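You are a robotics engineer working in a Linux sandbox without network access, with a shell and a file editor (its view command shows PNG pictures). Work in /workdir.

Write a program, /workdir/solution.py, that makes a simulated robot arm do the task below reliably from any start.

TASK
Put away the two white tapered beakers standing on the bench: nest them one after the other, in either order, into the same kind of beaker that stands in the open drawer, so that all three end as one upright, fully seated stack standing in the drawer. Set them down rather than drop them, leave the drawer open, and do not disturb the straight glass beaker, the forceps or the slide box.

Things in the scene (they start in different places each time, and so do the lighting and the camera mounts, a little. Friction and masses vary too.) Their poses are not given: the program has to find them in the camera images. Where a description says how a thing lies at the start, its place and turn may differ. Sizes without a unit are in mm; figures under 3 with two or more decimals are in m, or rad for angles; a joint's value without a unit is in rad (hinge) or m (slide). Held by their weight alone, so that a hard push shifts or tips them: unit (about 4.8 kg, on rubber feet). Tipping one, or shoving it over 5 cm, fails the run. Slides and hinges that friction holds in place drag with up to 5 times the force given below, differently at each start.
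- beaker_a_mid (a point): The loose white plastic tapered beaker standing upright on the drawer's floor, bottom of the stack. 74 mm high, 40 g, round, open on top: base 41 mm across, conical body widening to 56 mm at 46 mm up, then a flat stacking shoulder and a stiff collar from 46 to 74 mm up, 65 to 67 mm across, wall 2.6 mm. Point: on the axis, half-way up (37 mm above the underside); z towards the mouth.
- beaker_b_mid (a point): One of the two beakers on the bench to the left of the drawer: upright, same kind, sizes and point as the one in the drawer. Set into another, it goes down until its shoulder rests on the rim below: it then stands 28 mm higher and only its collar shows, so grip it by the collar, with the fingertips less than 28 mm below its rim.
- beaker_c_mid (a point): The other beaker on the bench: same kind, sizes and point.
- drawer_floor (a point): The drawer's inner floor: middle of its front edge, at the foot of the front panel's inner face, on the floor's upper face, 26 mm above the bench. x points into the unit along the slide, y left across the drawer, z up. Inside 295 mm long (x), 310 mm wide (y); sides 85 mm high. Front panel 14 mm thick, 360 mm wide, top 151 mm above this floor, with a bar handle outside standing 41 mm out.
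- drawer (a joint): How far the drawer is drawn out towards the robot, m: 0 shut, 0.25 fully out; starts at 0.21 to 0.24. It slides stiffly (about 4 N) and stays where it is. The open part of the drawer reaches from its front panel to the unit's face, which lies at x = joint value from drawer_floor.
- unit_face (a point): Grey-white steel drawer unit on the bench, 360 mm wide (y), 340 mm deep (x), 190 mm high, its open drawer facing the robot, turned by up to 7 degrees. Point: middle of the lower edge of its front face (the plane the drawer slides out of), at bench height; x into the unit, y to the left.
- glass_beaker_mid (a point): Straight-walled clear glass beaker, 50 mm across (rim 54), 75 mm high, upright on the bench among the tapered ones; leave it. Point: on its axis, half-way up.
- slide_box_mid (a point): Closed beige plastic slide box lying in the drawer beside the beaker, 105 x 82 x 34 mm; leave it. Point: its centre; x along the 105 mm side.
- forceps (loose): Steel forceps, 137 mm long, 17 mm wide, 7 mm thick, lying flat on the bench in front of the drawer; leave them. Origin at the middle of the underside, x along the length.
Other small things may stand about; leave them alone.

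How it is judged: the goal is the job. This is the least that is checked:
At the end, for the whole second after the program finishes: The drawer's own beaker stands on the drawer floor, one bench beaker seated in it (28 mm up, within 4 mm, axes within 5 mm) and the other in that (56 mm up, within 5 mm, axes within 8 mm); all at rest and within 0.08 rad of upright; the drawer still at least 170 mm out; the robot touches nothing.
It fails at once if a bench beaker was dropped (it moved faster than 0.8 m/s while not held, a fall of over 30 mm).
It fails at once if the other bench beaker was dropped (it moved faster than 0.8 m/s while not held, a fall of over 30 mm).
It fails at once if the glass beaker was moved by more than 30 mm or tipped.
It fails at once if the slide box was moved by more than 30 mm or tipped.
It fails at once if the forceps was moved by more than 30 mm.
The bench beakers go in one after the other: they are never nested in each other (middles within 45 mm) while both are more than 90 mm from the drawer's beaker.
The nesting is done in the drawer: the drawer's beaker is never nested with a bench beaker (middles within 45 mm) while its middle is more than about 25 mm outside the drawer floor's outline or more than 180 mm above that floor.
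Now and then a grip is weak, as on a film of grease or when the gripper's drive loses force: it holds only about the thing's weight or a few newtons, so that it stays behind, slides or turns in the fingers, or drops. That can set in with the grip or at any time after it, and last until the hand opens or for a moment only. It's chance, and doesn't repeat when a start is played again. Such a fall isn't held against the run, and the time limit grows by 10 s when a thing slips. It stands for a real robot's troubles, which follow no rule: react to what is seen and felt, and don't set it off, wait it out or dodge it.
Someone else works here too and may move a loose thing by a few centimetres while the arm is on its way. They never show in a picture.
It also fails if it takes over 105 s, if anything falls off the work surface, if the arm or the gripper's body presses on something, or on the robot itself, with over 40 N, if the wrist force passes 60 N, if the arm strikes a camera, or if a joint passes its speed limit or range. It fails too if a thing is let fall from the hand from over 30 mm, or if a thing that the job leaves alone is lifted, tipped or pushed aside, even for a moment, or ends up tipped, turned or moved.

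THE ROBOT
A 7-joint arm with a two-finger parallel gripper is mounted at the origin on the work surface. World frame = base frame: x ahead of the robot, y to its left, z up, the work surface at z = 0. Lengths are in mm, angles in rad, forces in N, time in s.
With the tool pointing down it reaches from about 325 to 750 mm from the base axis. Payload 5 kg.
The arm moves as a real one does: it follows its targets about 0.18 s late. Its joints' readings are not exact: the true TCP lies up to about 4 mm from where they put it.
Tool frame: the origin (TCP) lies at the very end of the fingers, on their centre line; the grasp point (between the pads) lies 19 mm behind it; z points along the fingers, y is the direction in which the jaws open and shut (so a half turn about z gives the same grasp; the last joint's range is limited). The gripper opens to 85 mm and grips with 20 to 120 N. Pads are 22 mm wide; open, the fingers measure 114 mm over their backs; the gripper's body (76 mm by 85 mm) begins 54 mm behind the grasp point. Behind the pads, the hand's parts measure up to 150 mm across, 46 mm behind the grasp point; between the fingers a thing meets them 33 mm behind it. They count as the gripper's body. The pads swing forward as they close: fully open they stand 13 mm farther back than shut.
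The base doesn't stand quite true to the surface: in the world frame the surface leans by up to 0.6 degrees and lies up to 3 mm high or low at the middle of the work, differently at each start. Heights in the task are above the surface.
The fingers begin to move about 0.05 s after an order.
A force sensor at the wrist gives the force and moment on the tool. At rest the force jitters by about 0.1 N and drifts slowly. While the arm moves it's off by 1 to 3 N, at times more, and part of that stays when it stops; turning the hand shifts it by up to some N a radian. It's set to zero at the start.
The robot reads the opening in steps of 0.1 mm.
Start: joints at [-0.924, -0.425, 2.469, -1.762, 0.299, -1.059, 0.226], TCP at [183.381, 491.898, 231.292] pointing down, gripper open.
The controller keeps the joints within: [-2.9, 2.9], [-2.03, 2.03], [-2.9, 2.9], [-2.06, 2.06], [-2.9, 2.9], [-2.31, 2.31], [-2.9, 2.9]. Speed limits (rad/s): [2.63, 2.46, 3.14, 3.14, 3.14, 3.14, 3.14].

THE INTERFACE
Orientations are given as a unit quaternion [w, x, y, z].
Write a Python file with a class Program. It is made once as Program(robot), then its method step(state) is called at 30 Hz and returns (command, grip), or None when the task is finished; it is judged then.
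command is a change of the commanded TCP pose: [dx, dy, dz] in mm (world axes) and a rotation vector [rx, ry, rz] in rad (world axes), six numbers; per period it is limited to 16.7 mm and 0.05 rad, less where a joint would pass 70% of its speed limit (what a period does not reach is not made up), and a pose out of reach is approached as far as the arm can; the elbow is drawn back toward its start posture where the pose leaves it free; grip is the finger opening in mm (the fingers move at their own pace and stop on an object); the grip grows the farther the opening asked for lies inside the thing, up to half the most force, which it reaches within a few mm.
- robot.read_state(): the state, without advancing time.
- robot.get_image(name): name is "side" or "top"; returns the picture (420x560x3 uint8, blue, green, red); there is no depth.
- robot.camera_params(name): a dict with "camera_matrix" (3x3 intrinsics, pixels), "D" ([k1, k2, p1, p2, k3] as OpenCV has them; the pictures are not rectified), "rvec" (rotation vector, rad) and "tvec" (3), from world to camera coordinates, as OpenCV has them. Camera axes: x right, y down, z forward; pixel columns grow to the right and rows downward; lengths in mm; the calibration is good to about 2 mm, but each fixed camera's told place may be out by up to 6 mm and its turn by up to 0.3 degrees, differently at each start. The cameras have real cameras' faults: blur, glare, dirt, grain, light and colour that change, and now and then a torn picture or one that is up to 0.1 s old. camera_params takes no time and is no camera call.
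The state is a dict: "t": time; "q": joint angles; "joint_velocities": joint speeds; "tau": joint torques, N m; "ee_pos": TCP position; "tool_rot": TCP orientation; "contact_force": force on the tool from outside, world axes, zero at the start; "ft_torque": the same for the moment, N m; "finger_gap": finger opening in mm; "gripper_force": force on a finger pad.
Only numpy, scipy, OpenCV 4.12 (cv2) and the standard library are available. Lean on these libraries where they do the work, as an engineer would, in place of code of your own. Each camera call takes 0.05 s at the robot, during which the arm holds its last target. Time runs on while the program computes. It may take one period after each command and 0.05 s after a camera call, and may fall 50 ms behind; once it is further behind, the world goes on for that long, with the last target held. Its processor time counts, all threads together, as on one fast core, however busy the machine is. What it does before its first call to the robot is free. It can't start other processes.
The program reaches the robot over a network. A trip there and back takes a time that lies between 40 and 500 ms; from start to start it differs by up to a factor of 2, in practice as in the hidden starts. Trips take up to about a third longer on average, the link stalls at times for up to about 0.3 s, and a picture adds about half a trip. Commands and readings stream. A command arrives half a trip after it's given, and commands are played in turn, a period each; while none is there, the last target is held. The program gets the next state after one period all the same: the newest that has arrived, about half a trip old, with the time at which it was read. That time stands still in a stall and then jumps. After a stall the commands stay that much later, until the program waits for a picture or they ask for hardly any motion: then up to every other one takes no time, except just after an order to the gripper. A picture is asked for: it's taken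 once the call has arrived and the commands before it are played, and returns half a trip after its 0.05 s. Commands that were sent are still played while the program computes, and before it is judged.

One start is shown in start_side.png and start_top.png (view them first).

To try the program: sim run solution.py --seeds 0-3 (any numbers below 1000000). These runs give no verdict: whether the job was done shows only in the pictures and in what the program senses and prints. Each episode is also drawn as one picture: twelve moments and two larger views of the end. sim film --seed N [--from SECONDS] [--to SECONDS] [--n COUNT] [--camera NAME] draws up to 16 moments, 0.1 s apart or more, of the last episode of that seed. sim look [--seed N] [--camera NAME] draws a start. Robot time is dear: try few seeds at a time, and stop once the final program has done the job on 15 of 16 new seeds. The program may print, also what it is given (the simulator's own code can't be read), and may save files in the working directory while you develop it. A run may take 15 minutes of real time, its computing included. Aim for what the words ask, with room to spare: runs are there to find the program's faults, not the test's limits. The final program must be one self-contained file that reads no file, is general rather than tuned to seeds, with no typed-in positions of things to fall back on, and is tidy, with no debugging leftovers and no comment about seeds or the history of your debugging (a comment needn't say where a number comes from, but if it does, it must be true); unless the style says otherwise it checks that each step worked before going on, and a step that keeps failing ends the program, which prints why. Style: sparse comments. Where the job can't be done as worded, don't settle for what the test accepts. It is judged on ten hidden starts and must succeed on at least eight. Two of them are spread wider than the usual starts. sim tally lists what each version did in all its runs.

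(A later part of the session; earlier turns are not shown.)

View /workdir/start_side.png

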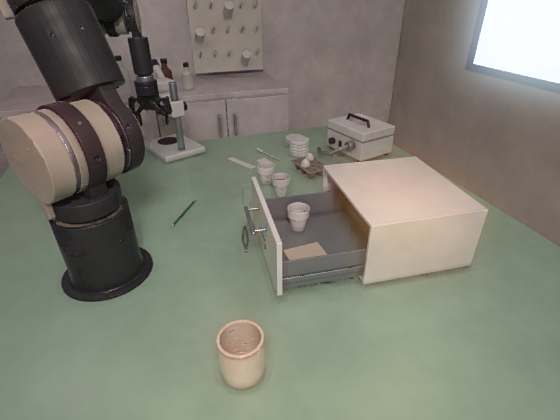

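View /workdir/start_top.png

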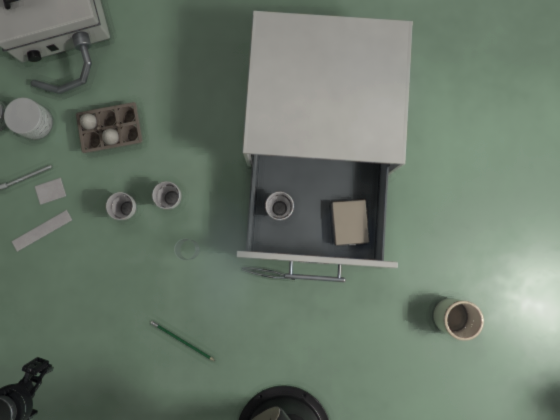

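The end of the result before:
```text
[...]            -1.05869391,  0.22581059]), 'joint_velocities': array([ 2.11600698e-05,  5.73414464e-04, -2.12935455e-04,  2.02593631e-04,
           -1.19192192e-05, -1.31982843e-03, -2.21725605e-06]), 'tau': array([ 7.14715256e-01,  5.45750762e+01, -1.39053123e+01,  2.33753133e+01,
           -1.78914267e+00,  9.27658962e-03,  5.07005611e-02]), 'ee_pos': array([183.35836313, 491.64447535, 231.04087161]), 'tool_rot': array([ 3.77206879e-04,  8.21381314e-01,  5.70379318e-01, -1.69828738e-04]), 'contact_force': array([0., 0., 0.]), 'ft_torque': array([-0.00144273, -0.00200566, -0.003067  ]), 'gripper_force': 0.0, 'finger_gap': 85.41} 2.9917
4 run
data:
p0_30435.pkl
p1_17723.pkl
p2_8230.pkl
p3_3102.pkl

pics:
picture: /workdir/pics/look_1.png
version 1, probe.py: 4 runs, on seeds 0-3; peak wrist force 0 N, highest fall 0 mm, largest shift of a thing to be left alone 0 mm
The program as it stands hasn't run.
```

```bash
cd /workdir; cat > v.py <<'E'
import pickle,glob,cv2,numpy as np
fs=sorted(glob.glob('data/p*.pkl'))
D=[pickle.load(open(f,'rb')) for f in fs]
rows=[np.hstack([d['top'][0],d['side'][0]]) for d in D]
cv2.imwrite('a.png',np.vstack(rows))
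for d in D:
  for n in('top','side'):
    p=d[n+'_p'];R=cv2.Rodrigues(p['rvec'])[0];print(n,-R.T@p['tvec'],R[2])
rows=[np.hstack([cv2.resize(d['top'][0][130:290,70:400],None,fx=3,fy=3,interpolation=cv2.INTER_CUBIC),cv2.resize(d['side'][0][130:290,200:400],None,fx=3,fy=3,interpolation=cv2.INTER_CUBIC)]) for d in D]
cv2.imwrite('b.png',np.vstack(rows))
E
python3 v.py
```

View /workdir/a.png

View /workdir/b.png

View /workdir/pics/look_1.png

```text
top [ 410.22862507   18.70710688 1383.00248673] [ 9.01411117e-02  6.87174270e-04 -9.95928766e-01]
side [ 200.71849491 -897.66575828  671.20980054] [ 0.29018419  0.7973674  -0.52914871]
top [ 409.47121418   14.11434136 1384.9065748 ] [ 0.07781387  0.01134743 -0.99690332]
side [ 168.70009352 -890.37786617  645.92905059] [ 0.31560672  0.79867662 -0.5123554 ]
top [ 4.16517712e+02 -2.13858223e-01  1.36369644e+03] [ 0.08988943  0.00327134 -0.99594638]
side [ 195.71677619 -916.00089915  651.26582034] [ 0.2977259   0.80684293 -0.51025853]
top [ 407.76486126   25.28060002 1386.73545666] [ 0.09671993 -0.01470497 -0.995203  ]
side [ 190.24131518 -898.86027486  682.36577077] [ 0.30937878  0.78477996 -0.53703369]
```

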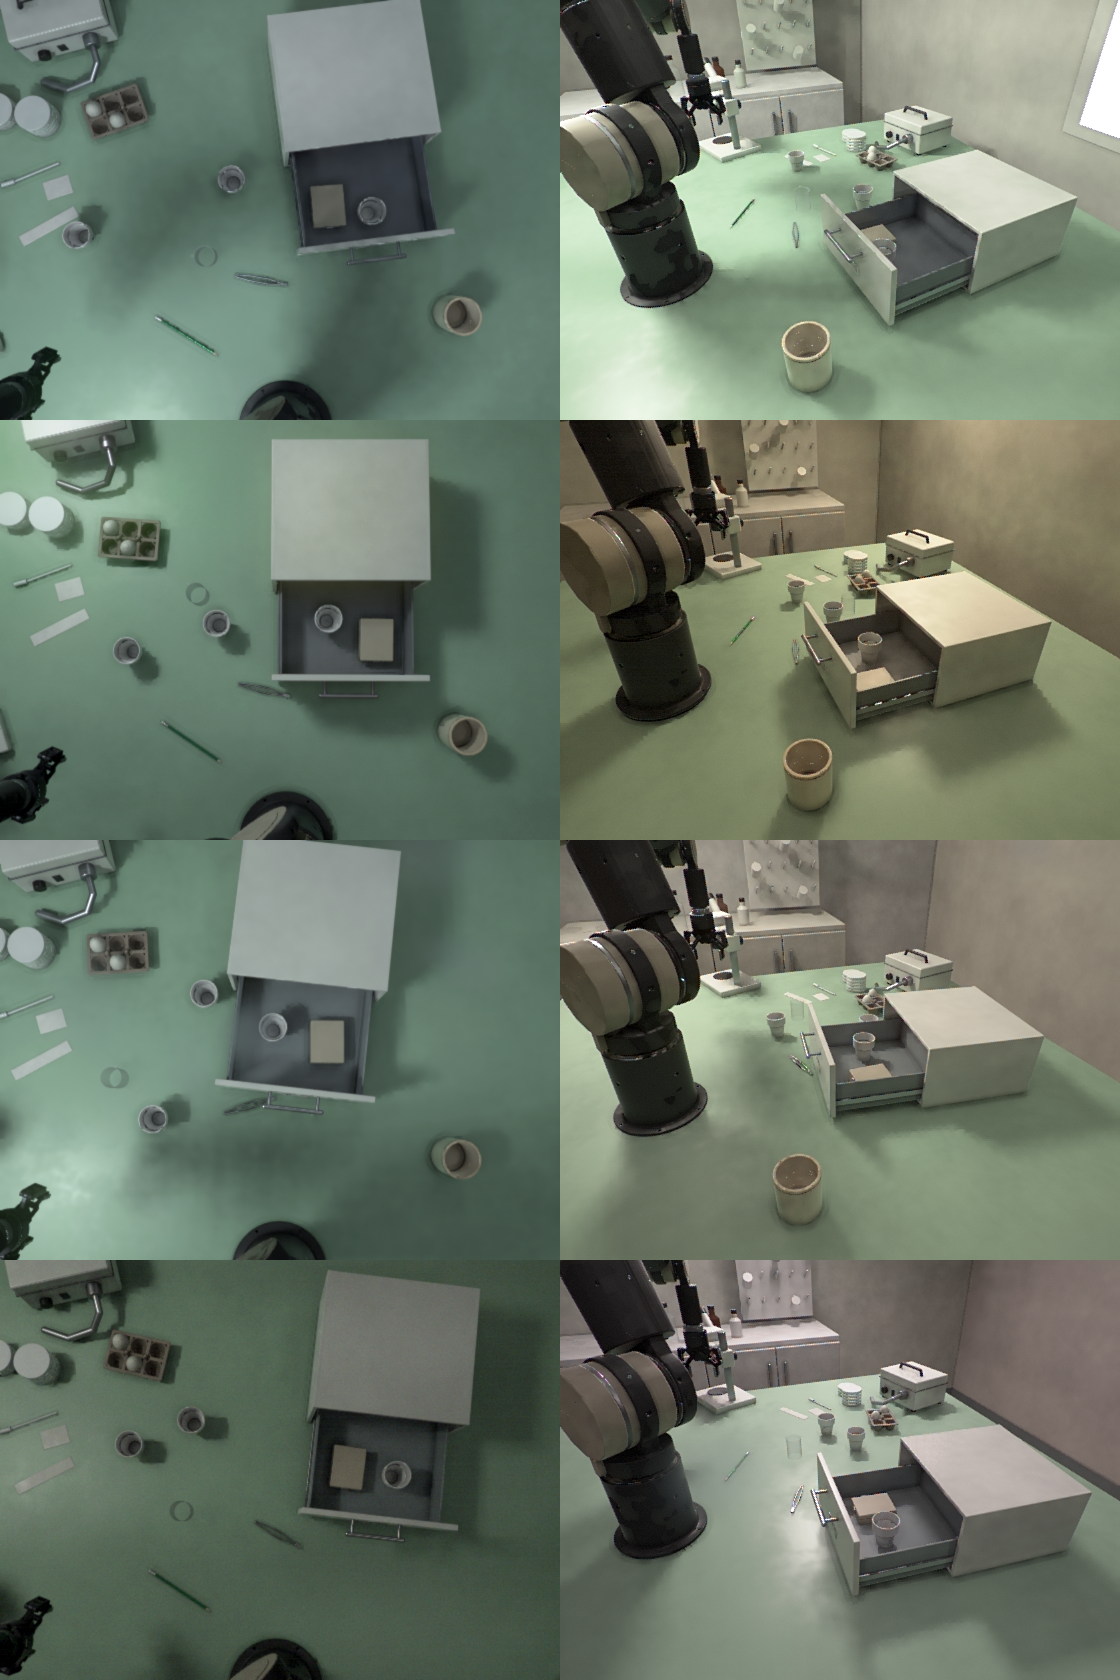

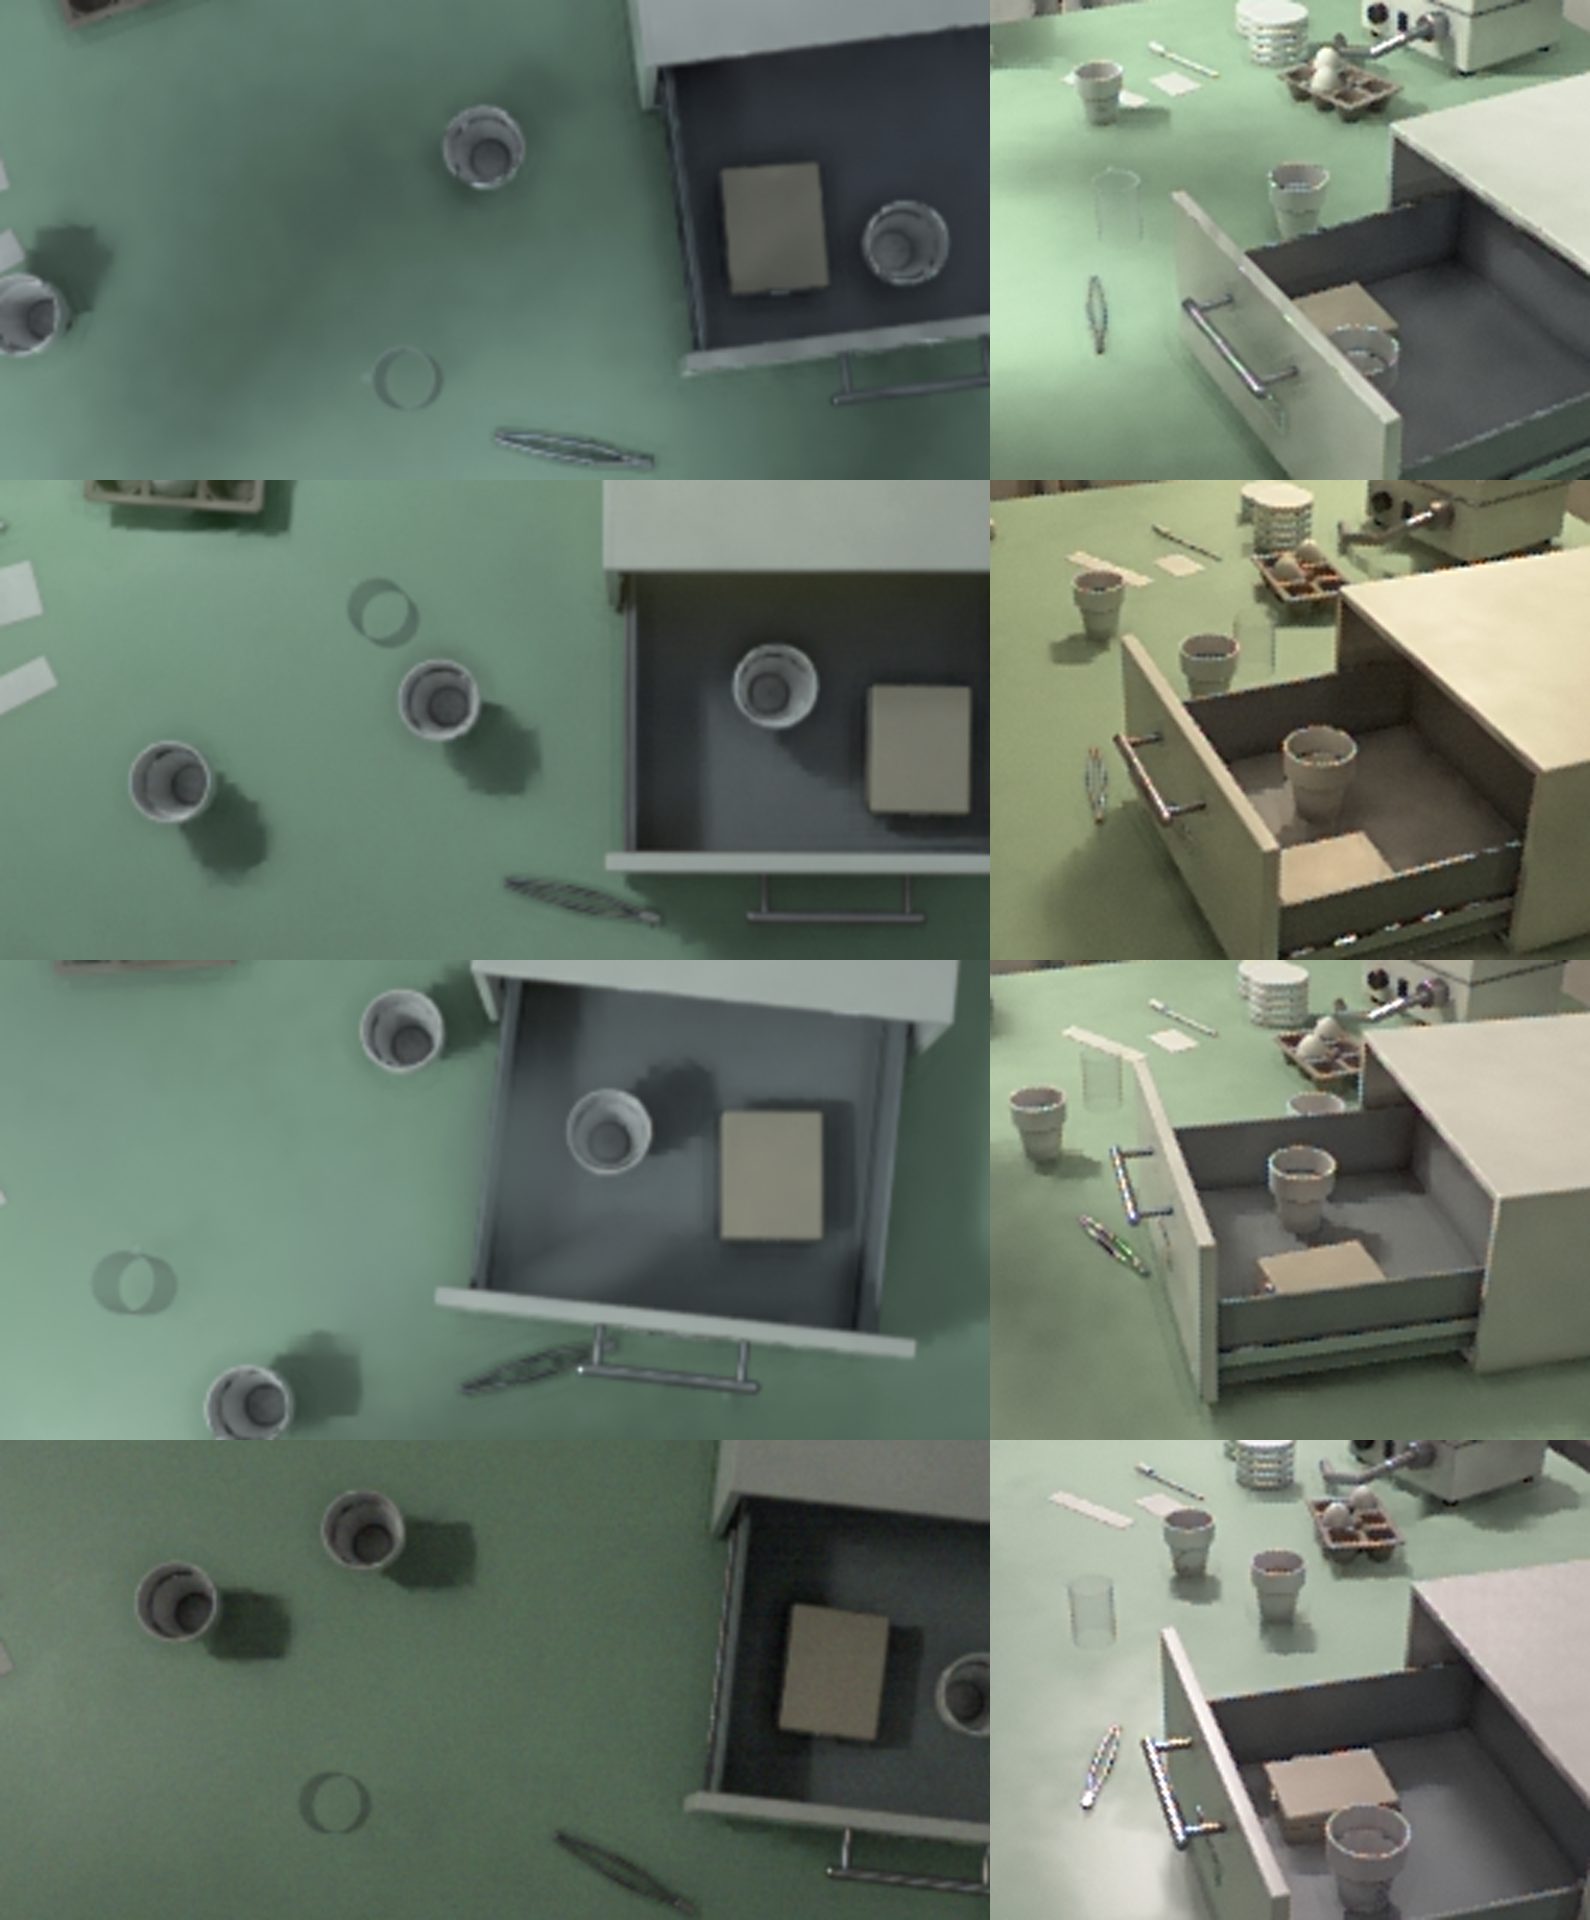

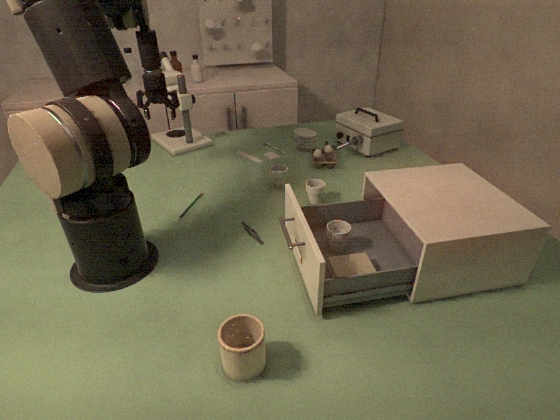

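```bash
cd /workdir; mkdir -p looks; for s in $(seq 4 27); do f=$(sim look --seed $s --camera top | sed 's/picture: //'); cp $f looks/top_$s.png; done; python3 -c "
import cv2,numpy as np
I=[cv2.imread('looks/top_%d.png'%s) for s in range(4,28)]
print(I[0].shape)
for k in range(2):
  cv2.imwrite('a%d.png'%k,np.vstack([np.hstack(I[12*k+3*r:12*k+3*r+3]) for r in range(4)]))
"
```

View /workdir/a0.png

View /workdir/a1.png

```text
(420, 560, 3)
```

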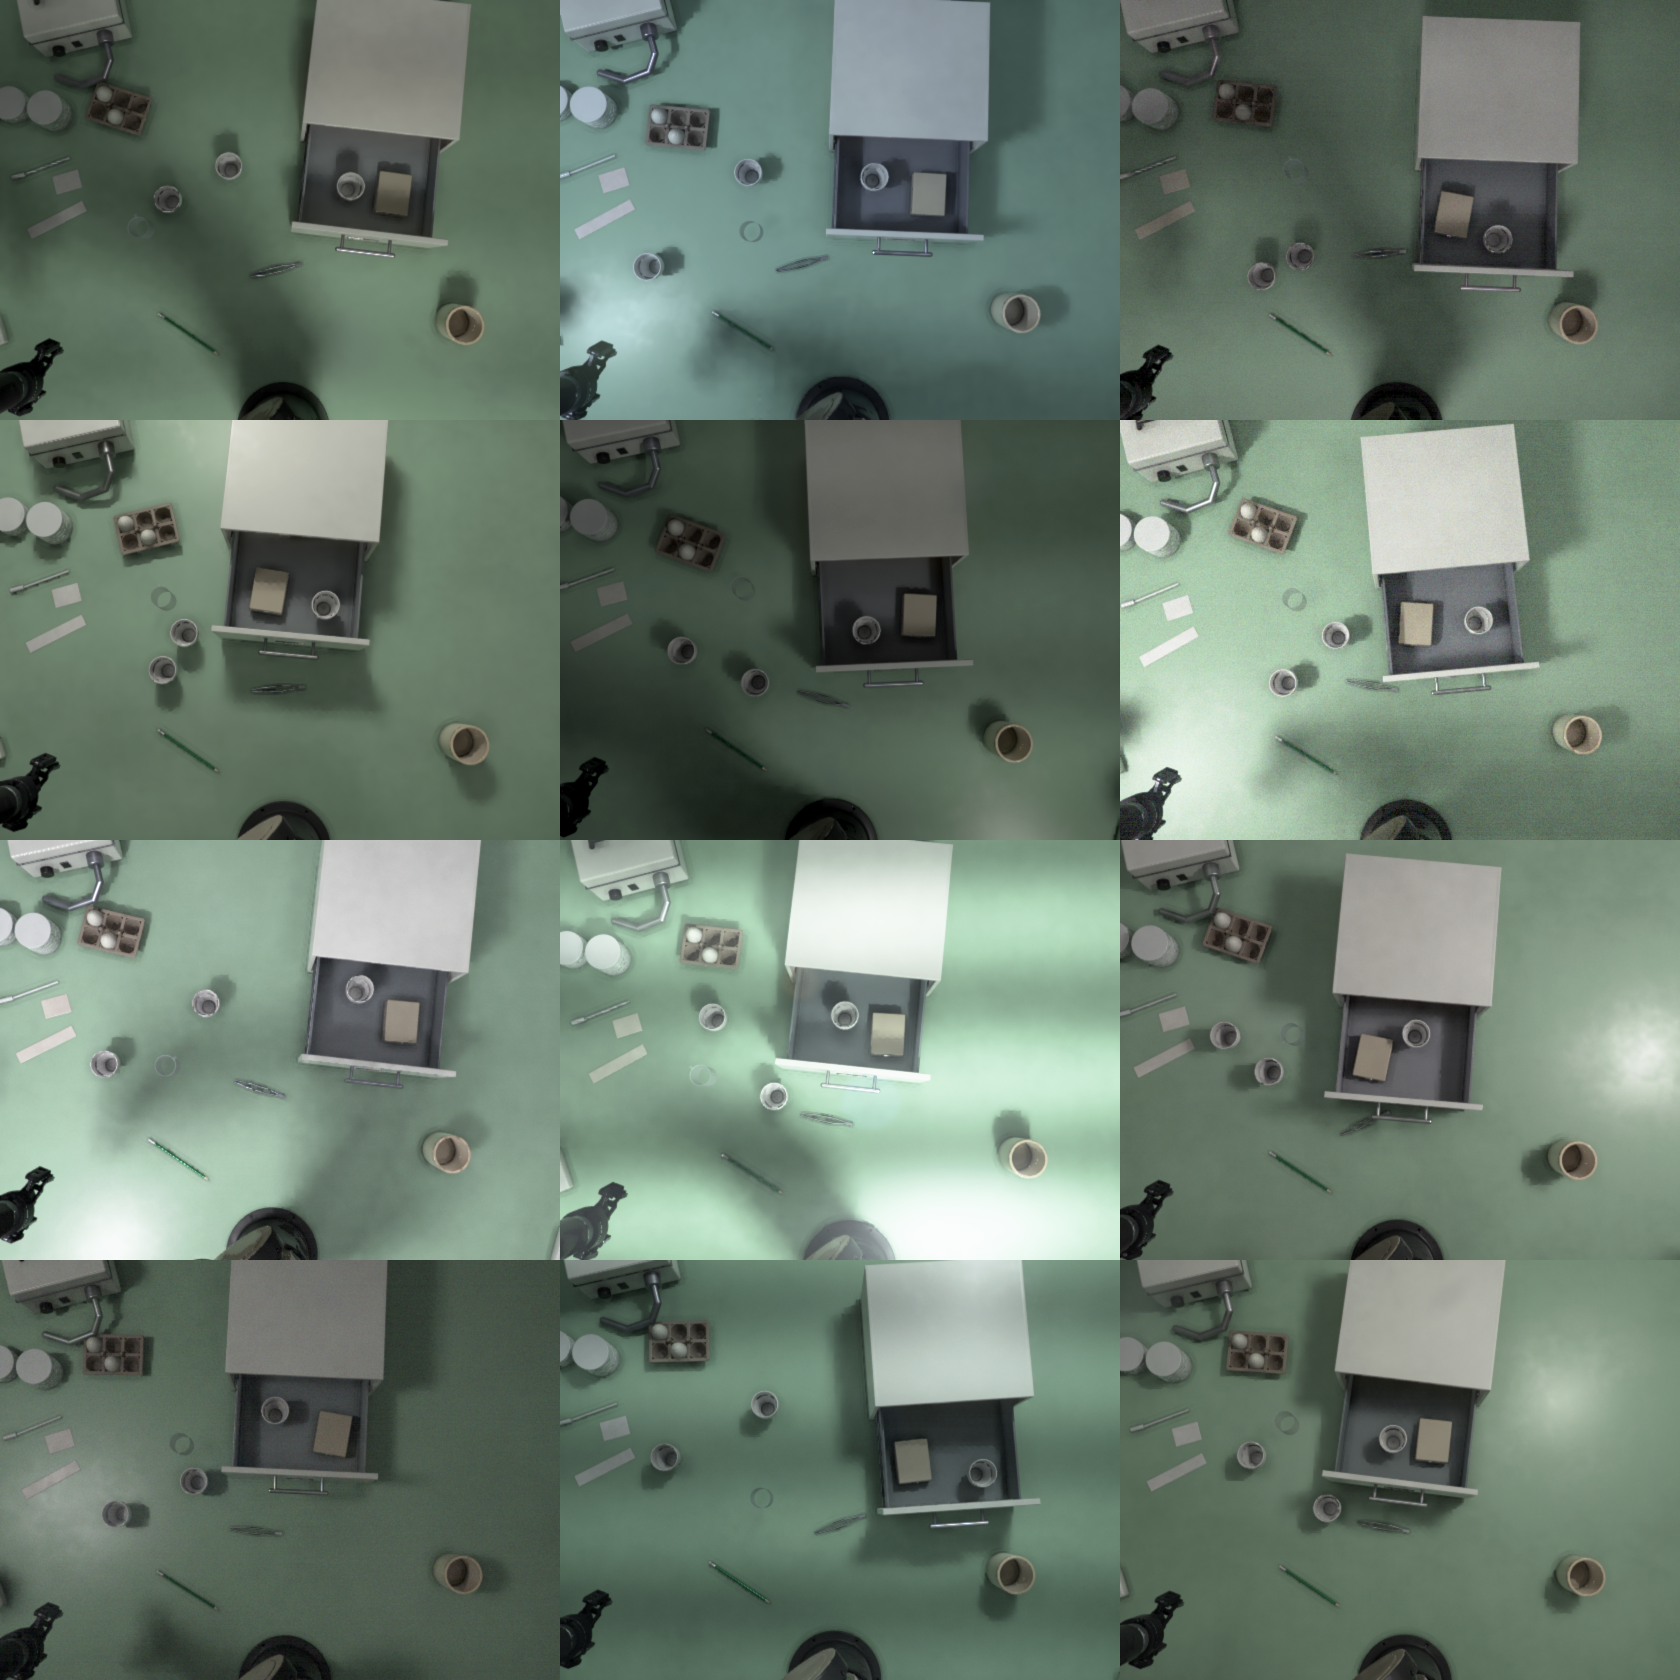

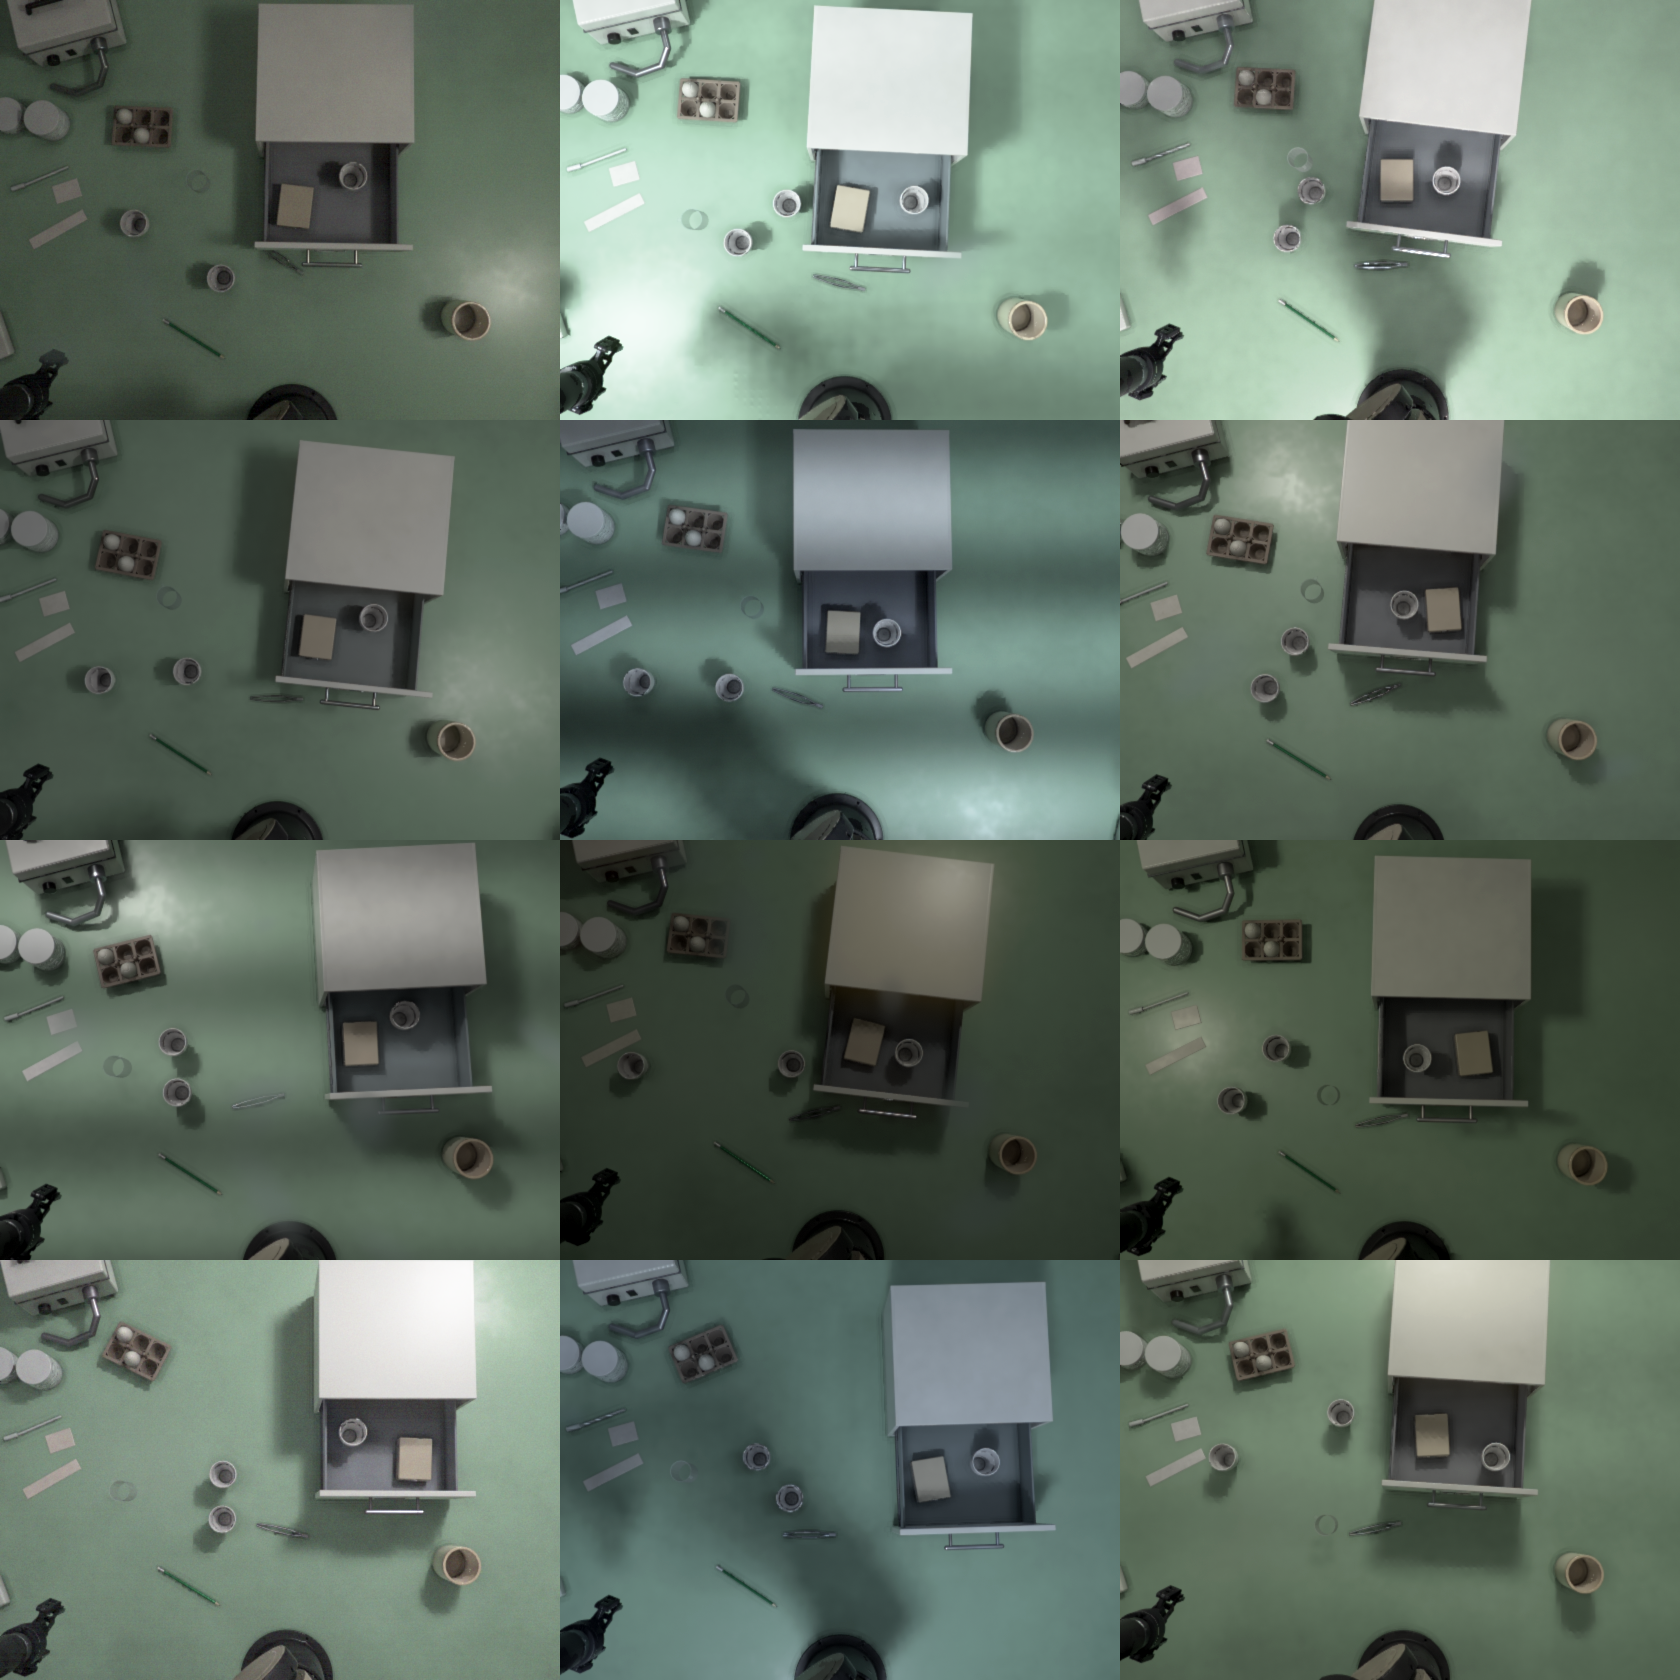

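```bash
cd /workdir; cat > vis.py <<'E'
import cv2, numpy as np
from scipy import ndimage, optimize
from scipy.spatial.transform import Rotation
cv2.setNumThreads(1)
HEIGHT, RIM_R = 74.0, 32.2
FLOOR_Z, PANEL_Z, UNIT_Z = 26.0, 177.0, 190.0

def rot2(a):
    return np.array([[np.cos(a), -np.sin(a)], [np.sin(a), np.cos(a)]])

def circle(n):
    a = np.arange(n) * 2 * np.pi / n
    return np.c_[np.cos(a), np.sin(a)]

def at_height(xy, z):
    xy = np.asarray(xy, float)
    return np.concatenate([xy, np.full(xy.shape[:-1] + (1,), z)], -1)

def sample(img, uv):
    return ndimage.map_coordinates(img, [uv[..., 1], uv[..., 0]], order=1, mode="nearest")

def log_channels(img):
    img = img.astype(np.float32)
    return np.log(img + 0.08 * img.mean() + 2)

class Camera:
    def __init__(self, p):
        self.K = np.array(p["camera_matrix"], float)
        self.D = np.array(p["D"], float)
        self.R = Rotation.from_rotvec(np.ravel(p["rvec"])).as_matrix()
        self.pos = -self.R.T @ np.ravel(p["tvec"])

    def project(self, pts):
        c = (np.asarray(pts, float) - self.pos) @ self.R.T @ self.K.T
        return c[..., :2] / c[..., 2:]

    def plan_view(self, img, z, origin, shape, res, yaw=0.0):
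        """The picture on the plane at height z; rows run along the turned x axis, columns along y."""
        A = np.zeros((3, 3))
        A[:2, :2] = res * rot2(yaw)[:, ::-1]
        A[:, 2] = at_height(origin, z) - self.pos
        return cv2.warpPerspective(img, self.K @ self.R @ A, shape[::-1],
                                   flags=cv2.INTER_LINEAR | cv2.WARP_INVERSE_MAP, borderMode=cv2.BORDER_REPLICATE)

def peaks(score, size, count):
    top = (score == cv2.dilate(score, np.ones((size, size), np.uint8)))
    idx = np.argwhere(top)
    return idx[np.argsort(-score[top])[:count]]

def whiteness(img):
    L = log_channels(img)
    return (L[..., 0] + L[..., 2]) * 0.75 - 0.5 * L[..., 1]

def rim_ridge(white, cam, centre, r=RIM_R):
    d = at_height(circle(48), 0)
    on, inner, outer = (sample(white, cam.project(centre + d * k)) for k in (r, r - 5, r + 5))
    return np.tanh((on - inner) / 0.2) + np.tanh((on - outer) / 0.2)

def find_rims(img, cam, z, lo, hi, count=5):
    white = whiteness(img)
    res, pad = 2.0, 20
    origin = np.asarray(lo, float) - pad * res
    h, w = ((np.subtract(hi, lo)) / res).astype(int)
    view = cam.plan_view(white, z, origin, (h + 2 * pad, w + 2 * pad), res)
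    view = cv2.GaussianBlur(view, (0, 0), 0.6)
    score = np.zeros((h, w), np.float32)
    for d in circle(24):
        on, inner, outer = (view[i:i + h, j:j + w] for i, j in
                            np.rint(pad + np.outer([RIM_R, RIM_R - 6, RIM_R + 6], d) / res).astype(int))
        score += np.clip(np.minimum(on - inner, on - outer), -0.08, 0.08)
    found = []
    for ij in peaks(score, 15, count):
        fit = optimize.minimize(lambda p: -rim_ridge(white, cam, at_height(p, z)).mean(), lo + ij * res,
                                method="Nelder-Mead", options=dict(xatol=0.1, fatol=1e-2, initial_simplex=lo + ij * res + [[0, 0], [1.5, 0], [0, 1.5]]))
        found.append((fit.x, -fit.fun / 2, score[tuple(ij)] / 24 / .08))
    return sorted(found, key=lambda f: -f[1])

def find_drawer(img, cam):
    white = cv2.GaussianBlur(whiteness(img), (0, 0), 0.7)
    res, shape = 3.0, (270, 330)
    best = (-np.inf,)
    for yaw in np.radians(np.arange(-14, 14.1, 1.0)):
        origin = rot2(yaw) @ [150, -550]
        panel, unit = (cam.plan_view(white, z, origin, shape, res, yaw) for z in (PANEL_Z, UNIT_Z))
        step = lambda v, axis: np.clip(np.roll(v, -1, axis) - np.roll(v, 1, axis), -0.2, 0.2)
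        gx = cv2.blur(step(panel, 0), (119, 1))
        bar = np.roll(gx, 5, 0) - gx
        face = cv2.blur(step(unit, 0), (119, 1))
        gy = np.roll(cv2.blur(step(unit, 1), (1, 61)), -32, 0)
        body = face + 0.5 * (np.roll(gy, 60, 1) - np.roll(gy, -60, 1))
        for n in range(60, 88):
            s = bar[:-n] + body[n:]
            i, j = np.unravel_index(s.argmax(), s.shape)
            if s[i, j] > best[0]:
                best = (s[i, j], origin + rot2(yaw) @ [i * res, j * res], yaw, n * res)
    return best
E
cat > t1.py <<'E'
import pickle,glob,time
from vis import *
D=[pickle.load(open(f,'rb')) for f in sorted(glob.glob('data/p*.pkl'))]
S=[(d['top'][0],d['top_p']) for d in D]+[(cv2.imread('looks/top_%d.png'%s),D[0]['top_p']) for s in range(4,28)]
out=[]
for img,p in S:
    cam=Camera(p);t=time.time()
    dr=find_drawer(img,cam);t1=time.time()
    f=find_rims(img,cam,74,np.array([150,-400.]),np.array([800,650.]),6);t2=time.time()
    print('%.2f %.2f'%(t1-t,t2-t1),'%.2f'%dr[0],dr[1].round(),np.degrees(dr[2]).round(),dr[3],' '.join('%.2f/%.2f'%(a[1],a[2]) for a in f), [a[0].round().tolist() for a in f[:3]])
    o=img.copy()
    for a in f[:3]: cv2.circle(o,tuple(cam.project(at_height(a[0],74)).round().astype(int)),2,(0,0,255),-1)
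    for z,r in ((177,[[-14,-180],[0,-180],[0,180],[-14,180]]),(190,[[dr[3],-180],[dr[3]+340,-180],[dr[3]+340,180],[dr[3],180]])):
        cv2.polylines(o,[cam.project(at_height(dr[1]+np.array(r)@rot2(dr[2]).T,z)).round().astype(np.int32)],True,(0,0,255))
    out.append(o[60:320,40:520])
cv2.imwrite('a.png',np.vstack([np.hstack(out[4*r:4*r+4]) for r in range(7)]))
E
python3 t1.py
```

View /workdir/a.png

```text
0.08 0.03 0.80 [ 458. -200.] 6.0 219.0 0.77/0.57 0.74/0.83 0.65/0.50 0.14/0.07 0.10/0.07 0.07/0.07 [[530.0, -214.0], [485.0, 513.0], [616.0, 131.0]]
0.08 0.03 0.80 [ 417. -141.] 1.0 210.0 0.85/0.87 0.85/0.99 0.83/0.98 0.22/0.10 0.21/0.15 0.14/0.11 [[551.0, -96.0], [462.0, 398.0], [534.0, 180.0]]
0.08 0.03 0.80 [449. -38.] -7.0 234.0 0.80/0.97 0.80/0.82 0.74/0.72 0.13/0.09 0.13/0.09 0.10/0.11 [[377.0, 304.0], [681.0, 183.0], [596.0, 14.0]]
0.08 0.03 0.75 [ 432. -221.] -6.0 228.0 0.85/0.92 0.84/0.98 0.83/1.00 0.21/0.10 0.16/0.10 0.15/0.10 [[537.0, -290.0], [603.0, 374.0], [665.0, 223.0]]
0.08 0.03 0.71 [ 476. -189.] -8.0 225.0 0.80/0.70 0.79/0.78 0.65/0.57 0.30/0.14 0.21/0.15 0.15/0.12 [[592.0, -164.0], [648.0, 137.0], [570.0, 288.0]]
0.08 0.03 0.80 [ 477. -134.] -3.0 210.0 0.81/0.70 0.77/0.94 0.73/0.72 0.12/0.08 0.07/0.08 0.06/0.08 [[617.0, -73.0], [635.0, 239.0], [407.0, 486.0]]
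0.08 0.03 0.80 [ 396. -191.] -4.0 237.0 0.79/0.76 0.71/0.67 0.61/0.59 0.16/0.13 0.15/0.13 0.13/0.13 [[460.0, -225.0], [380.0, 352.0], [427.0, 258.0]]
0.08 0.03 0.80 [523. -14.] -6.0 219.0 0.91/1.00 0.85/1.00 0.82/0.86 0.17/0.17 0.16/0.13 0.14/0.12 [[598.0, -101.0], [536.0, 248.0], [446.0, 301.0]]
0.08 0.03 0.80 [ 452. -107.] 1.0 234.0 0.85/0.96 0.85/0.88 0.81/0.59 0.15/0.09 0.13/0.11 0.12/0.09 [[493.0, 400.0], [412.0, 221.0], [535.0, -54.0]]
0.08 0.03 0.80 [ 438. -121.] 4.0 228.0 0.82/0.92 0.82/0.98 0.72/0.79 0.16/0.15 0.13/0.11 0.10/0.12 [[556.0, -180.0], [413.0, 301.0], [527.0, 172.0]]
0.08 0.03 0.79 [ 494. -213.] -7.0 222.0 0.77/0.66 0.70/0.69 0.65/0.64 0.13/0.09 0.07/0.09 0.05/0.11 [[684.0, -188.0], [657.0, 194.0], [511.0, 445.0]]
0.08 0.03 0.71 [488. -16.] -7.0 213.0 0.82/0.83 0.71/0.79 0.65/0.39 0.14/0.10 0.12/0.07 0.06/0.07 [[623.0, -2.0], [625.0, 325.0], [426.0, 175.0]]
0.08 0.03 0.80 [420.   6.] -6.0 219.0 0.86/0.95 0.79/0.87 0.75/0.99 0.16/0.09 0.12/0.08 0.12/0.09 [[576.0, -30.0], [491.0, 333.0], [582.0, 443.0]]
0.08 0.03 0.80 [527. -32.] -4.0 213.0 0.80/0.70 0.80/1.00 0.53/0.12 0.14/0.10 0.14/0.12 0.11/0.08 [[686.0, 22.0], [514.0, 226.0], [437.0, 419.0]]
0.08 0.03 0.80 [ 447. -259.] 2.0 231.0 0.84/0.92 0.78/0.89 0.77/0.89 0.18/0.12 0.07/0.07 0.07/0.09 [[524.0, -338.0], [706.0, 195.0], [579.0, 444.0]]
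0.08 0.03 0.80 [505.  13.] -8.0 225.0 0.86/0.95 0.75/0.79 0.69/0.27 0.13/0.09 0.09/0.08 0.08/0.10 [[616.0, 27.0], [582.0, 378.0], [447.0, 192.0]]
0.08 0.03 0.80 [ 450. -107.] -2.0 228.0 0.83/0.86 0.80/0.75 0.79/0.87 0.27/0.14 0.17/0.12 0.15/0.10 [[617.0, -172.0], [373.0, 158.0], [511.0, 370.0]]
0.08 0.03 0.79 [440. -80.] -4.0 216.0 0.81/0.87 0.77/0.96 0.75/0.83 0.16/0.08 0.13/0.07 0.07/0.07 [[557.0, -170.0], [462.0, 265.0], [555.0, 144.0]]
0.08 0.03 0.79 [479. -41.] -8.0 237.0 0.80/0.67 0.74/0.79 0.59/0.46 0.16/0.12 0.08/0.11 0.08/0.11 [[607.0, -104.0], [472.0, 290.0], [589.0, 229.0]]
0.08 0.03 0.79 [ 402. -150.] -7.0 219.0 0.89/1.00 0.79/0.90 0.76/0.79 0.21/0.11 0.09/0.09 0.07/0.10 [[562.0, -221.0], [423.0, 454.0], [440.0, 240.0]]
0.08 0.03 0.80 [440. -60.] -1.0 219.0 0.81/0.68 0.79/0.79 0.69/0.69 0.15/0.07 0.14/0.10 0.12/0.08 [[527.0, -104.0], [401.0, 283.0], [418.0, 507.0]]
0.08 0.03 0.79 [483.  -0.] -6.0 234.0 0.90/1.00 0.82/0.97 0.79/0.85 0.18/0.14 0.10/0.12 0.09/0.11 [[600.0, 1.0], [516.0, 271.0], [402.0, 345.0]]
0.08 0.03 0.71 [ 431. -282.] 1.0 231.0 0.86/1.00 0.86/0.97 0.81/0.83 0.17/0.09 0.13/0.12 0.08/0.09 [[563.0, 277.0], [439.0, 267.0], [617.0, -298.0]]
0.09 0.03 0.78 [429. -98.] -8.0 225.0 0.91/0.92 0.79/0.78 0.78/0.81 0.27/0.11 0.09/0.09 0.07/0.11 [[527.0, -157.0], [510.0, 525.0], [507.0, 132.0]]
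0.08 0.03 0.80 [414. -97.] -2.0 228.0 0.81/0.65 0.79/0.87 0.78/0.91 0.18/0.09 0.18/0.10 0.12/0.08 [[516.0, -29.0], [422.0, 428.0], [547.0, 319.0]]
0.09 0.03 0.79 [ 478. -249.] -2.0 207.0 0.80/0.58 0.73/0.78 0.72/0.82 0.29/0.17 0.19/0.15 0.17/0.13 [[627.0, -170.0], [421.0, 155.0], [530.0, 152.0]]
0.08 0.03 0.79 [ 393. -292.] 0.0 231.0 0.81/0.87 0.65/0.36 0.56/0.30 0.16/0.14 0.15/0.12 0.13/0.11 [[548.0, -347.0], [470.0, 136.0], [573.0, 216.0]]
0.08 0.03 0.80 [ 492. -122.] -5.0 237.0 0.88/0.94 0.82/1.00 0.78/0.87 0.16/0.12 0.16/0.13 0.15/0.11 [[566.0, -224.0], [684.0, 156.0], [579.0, 449.0]]
```

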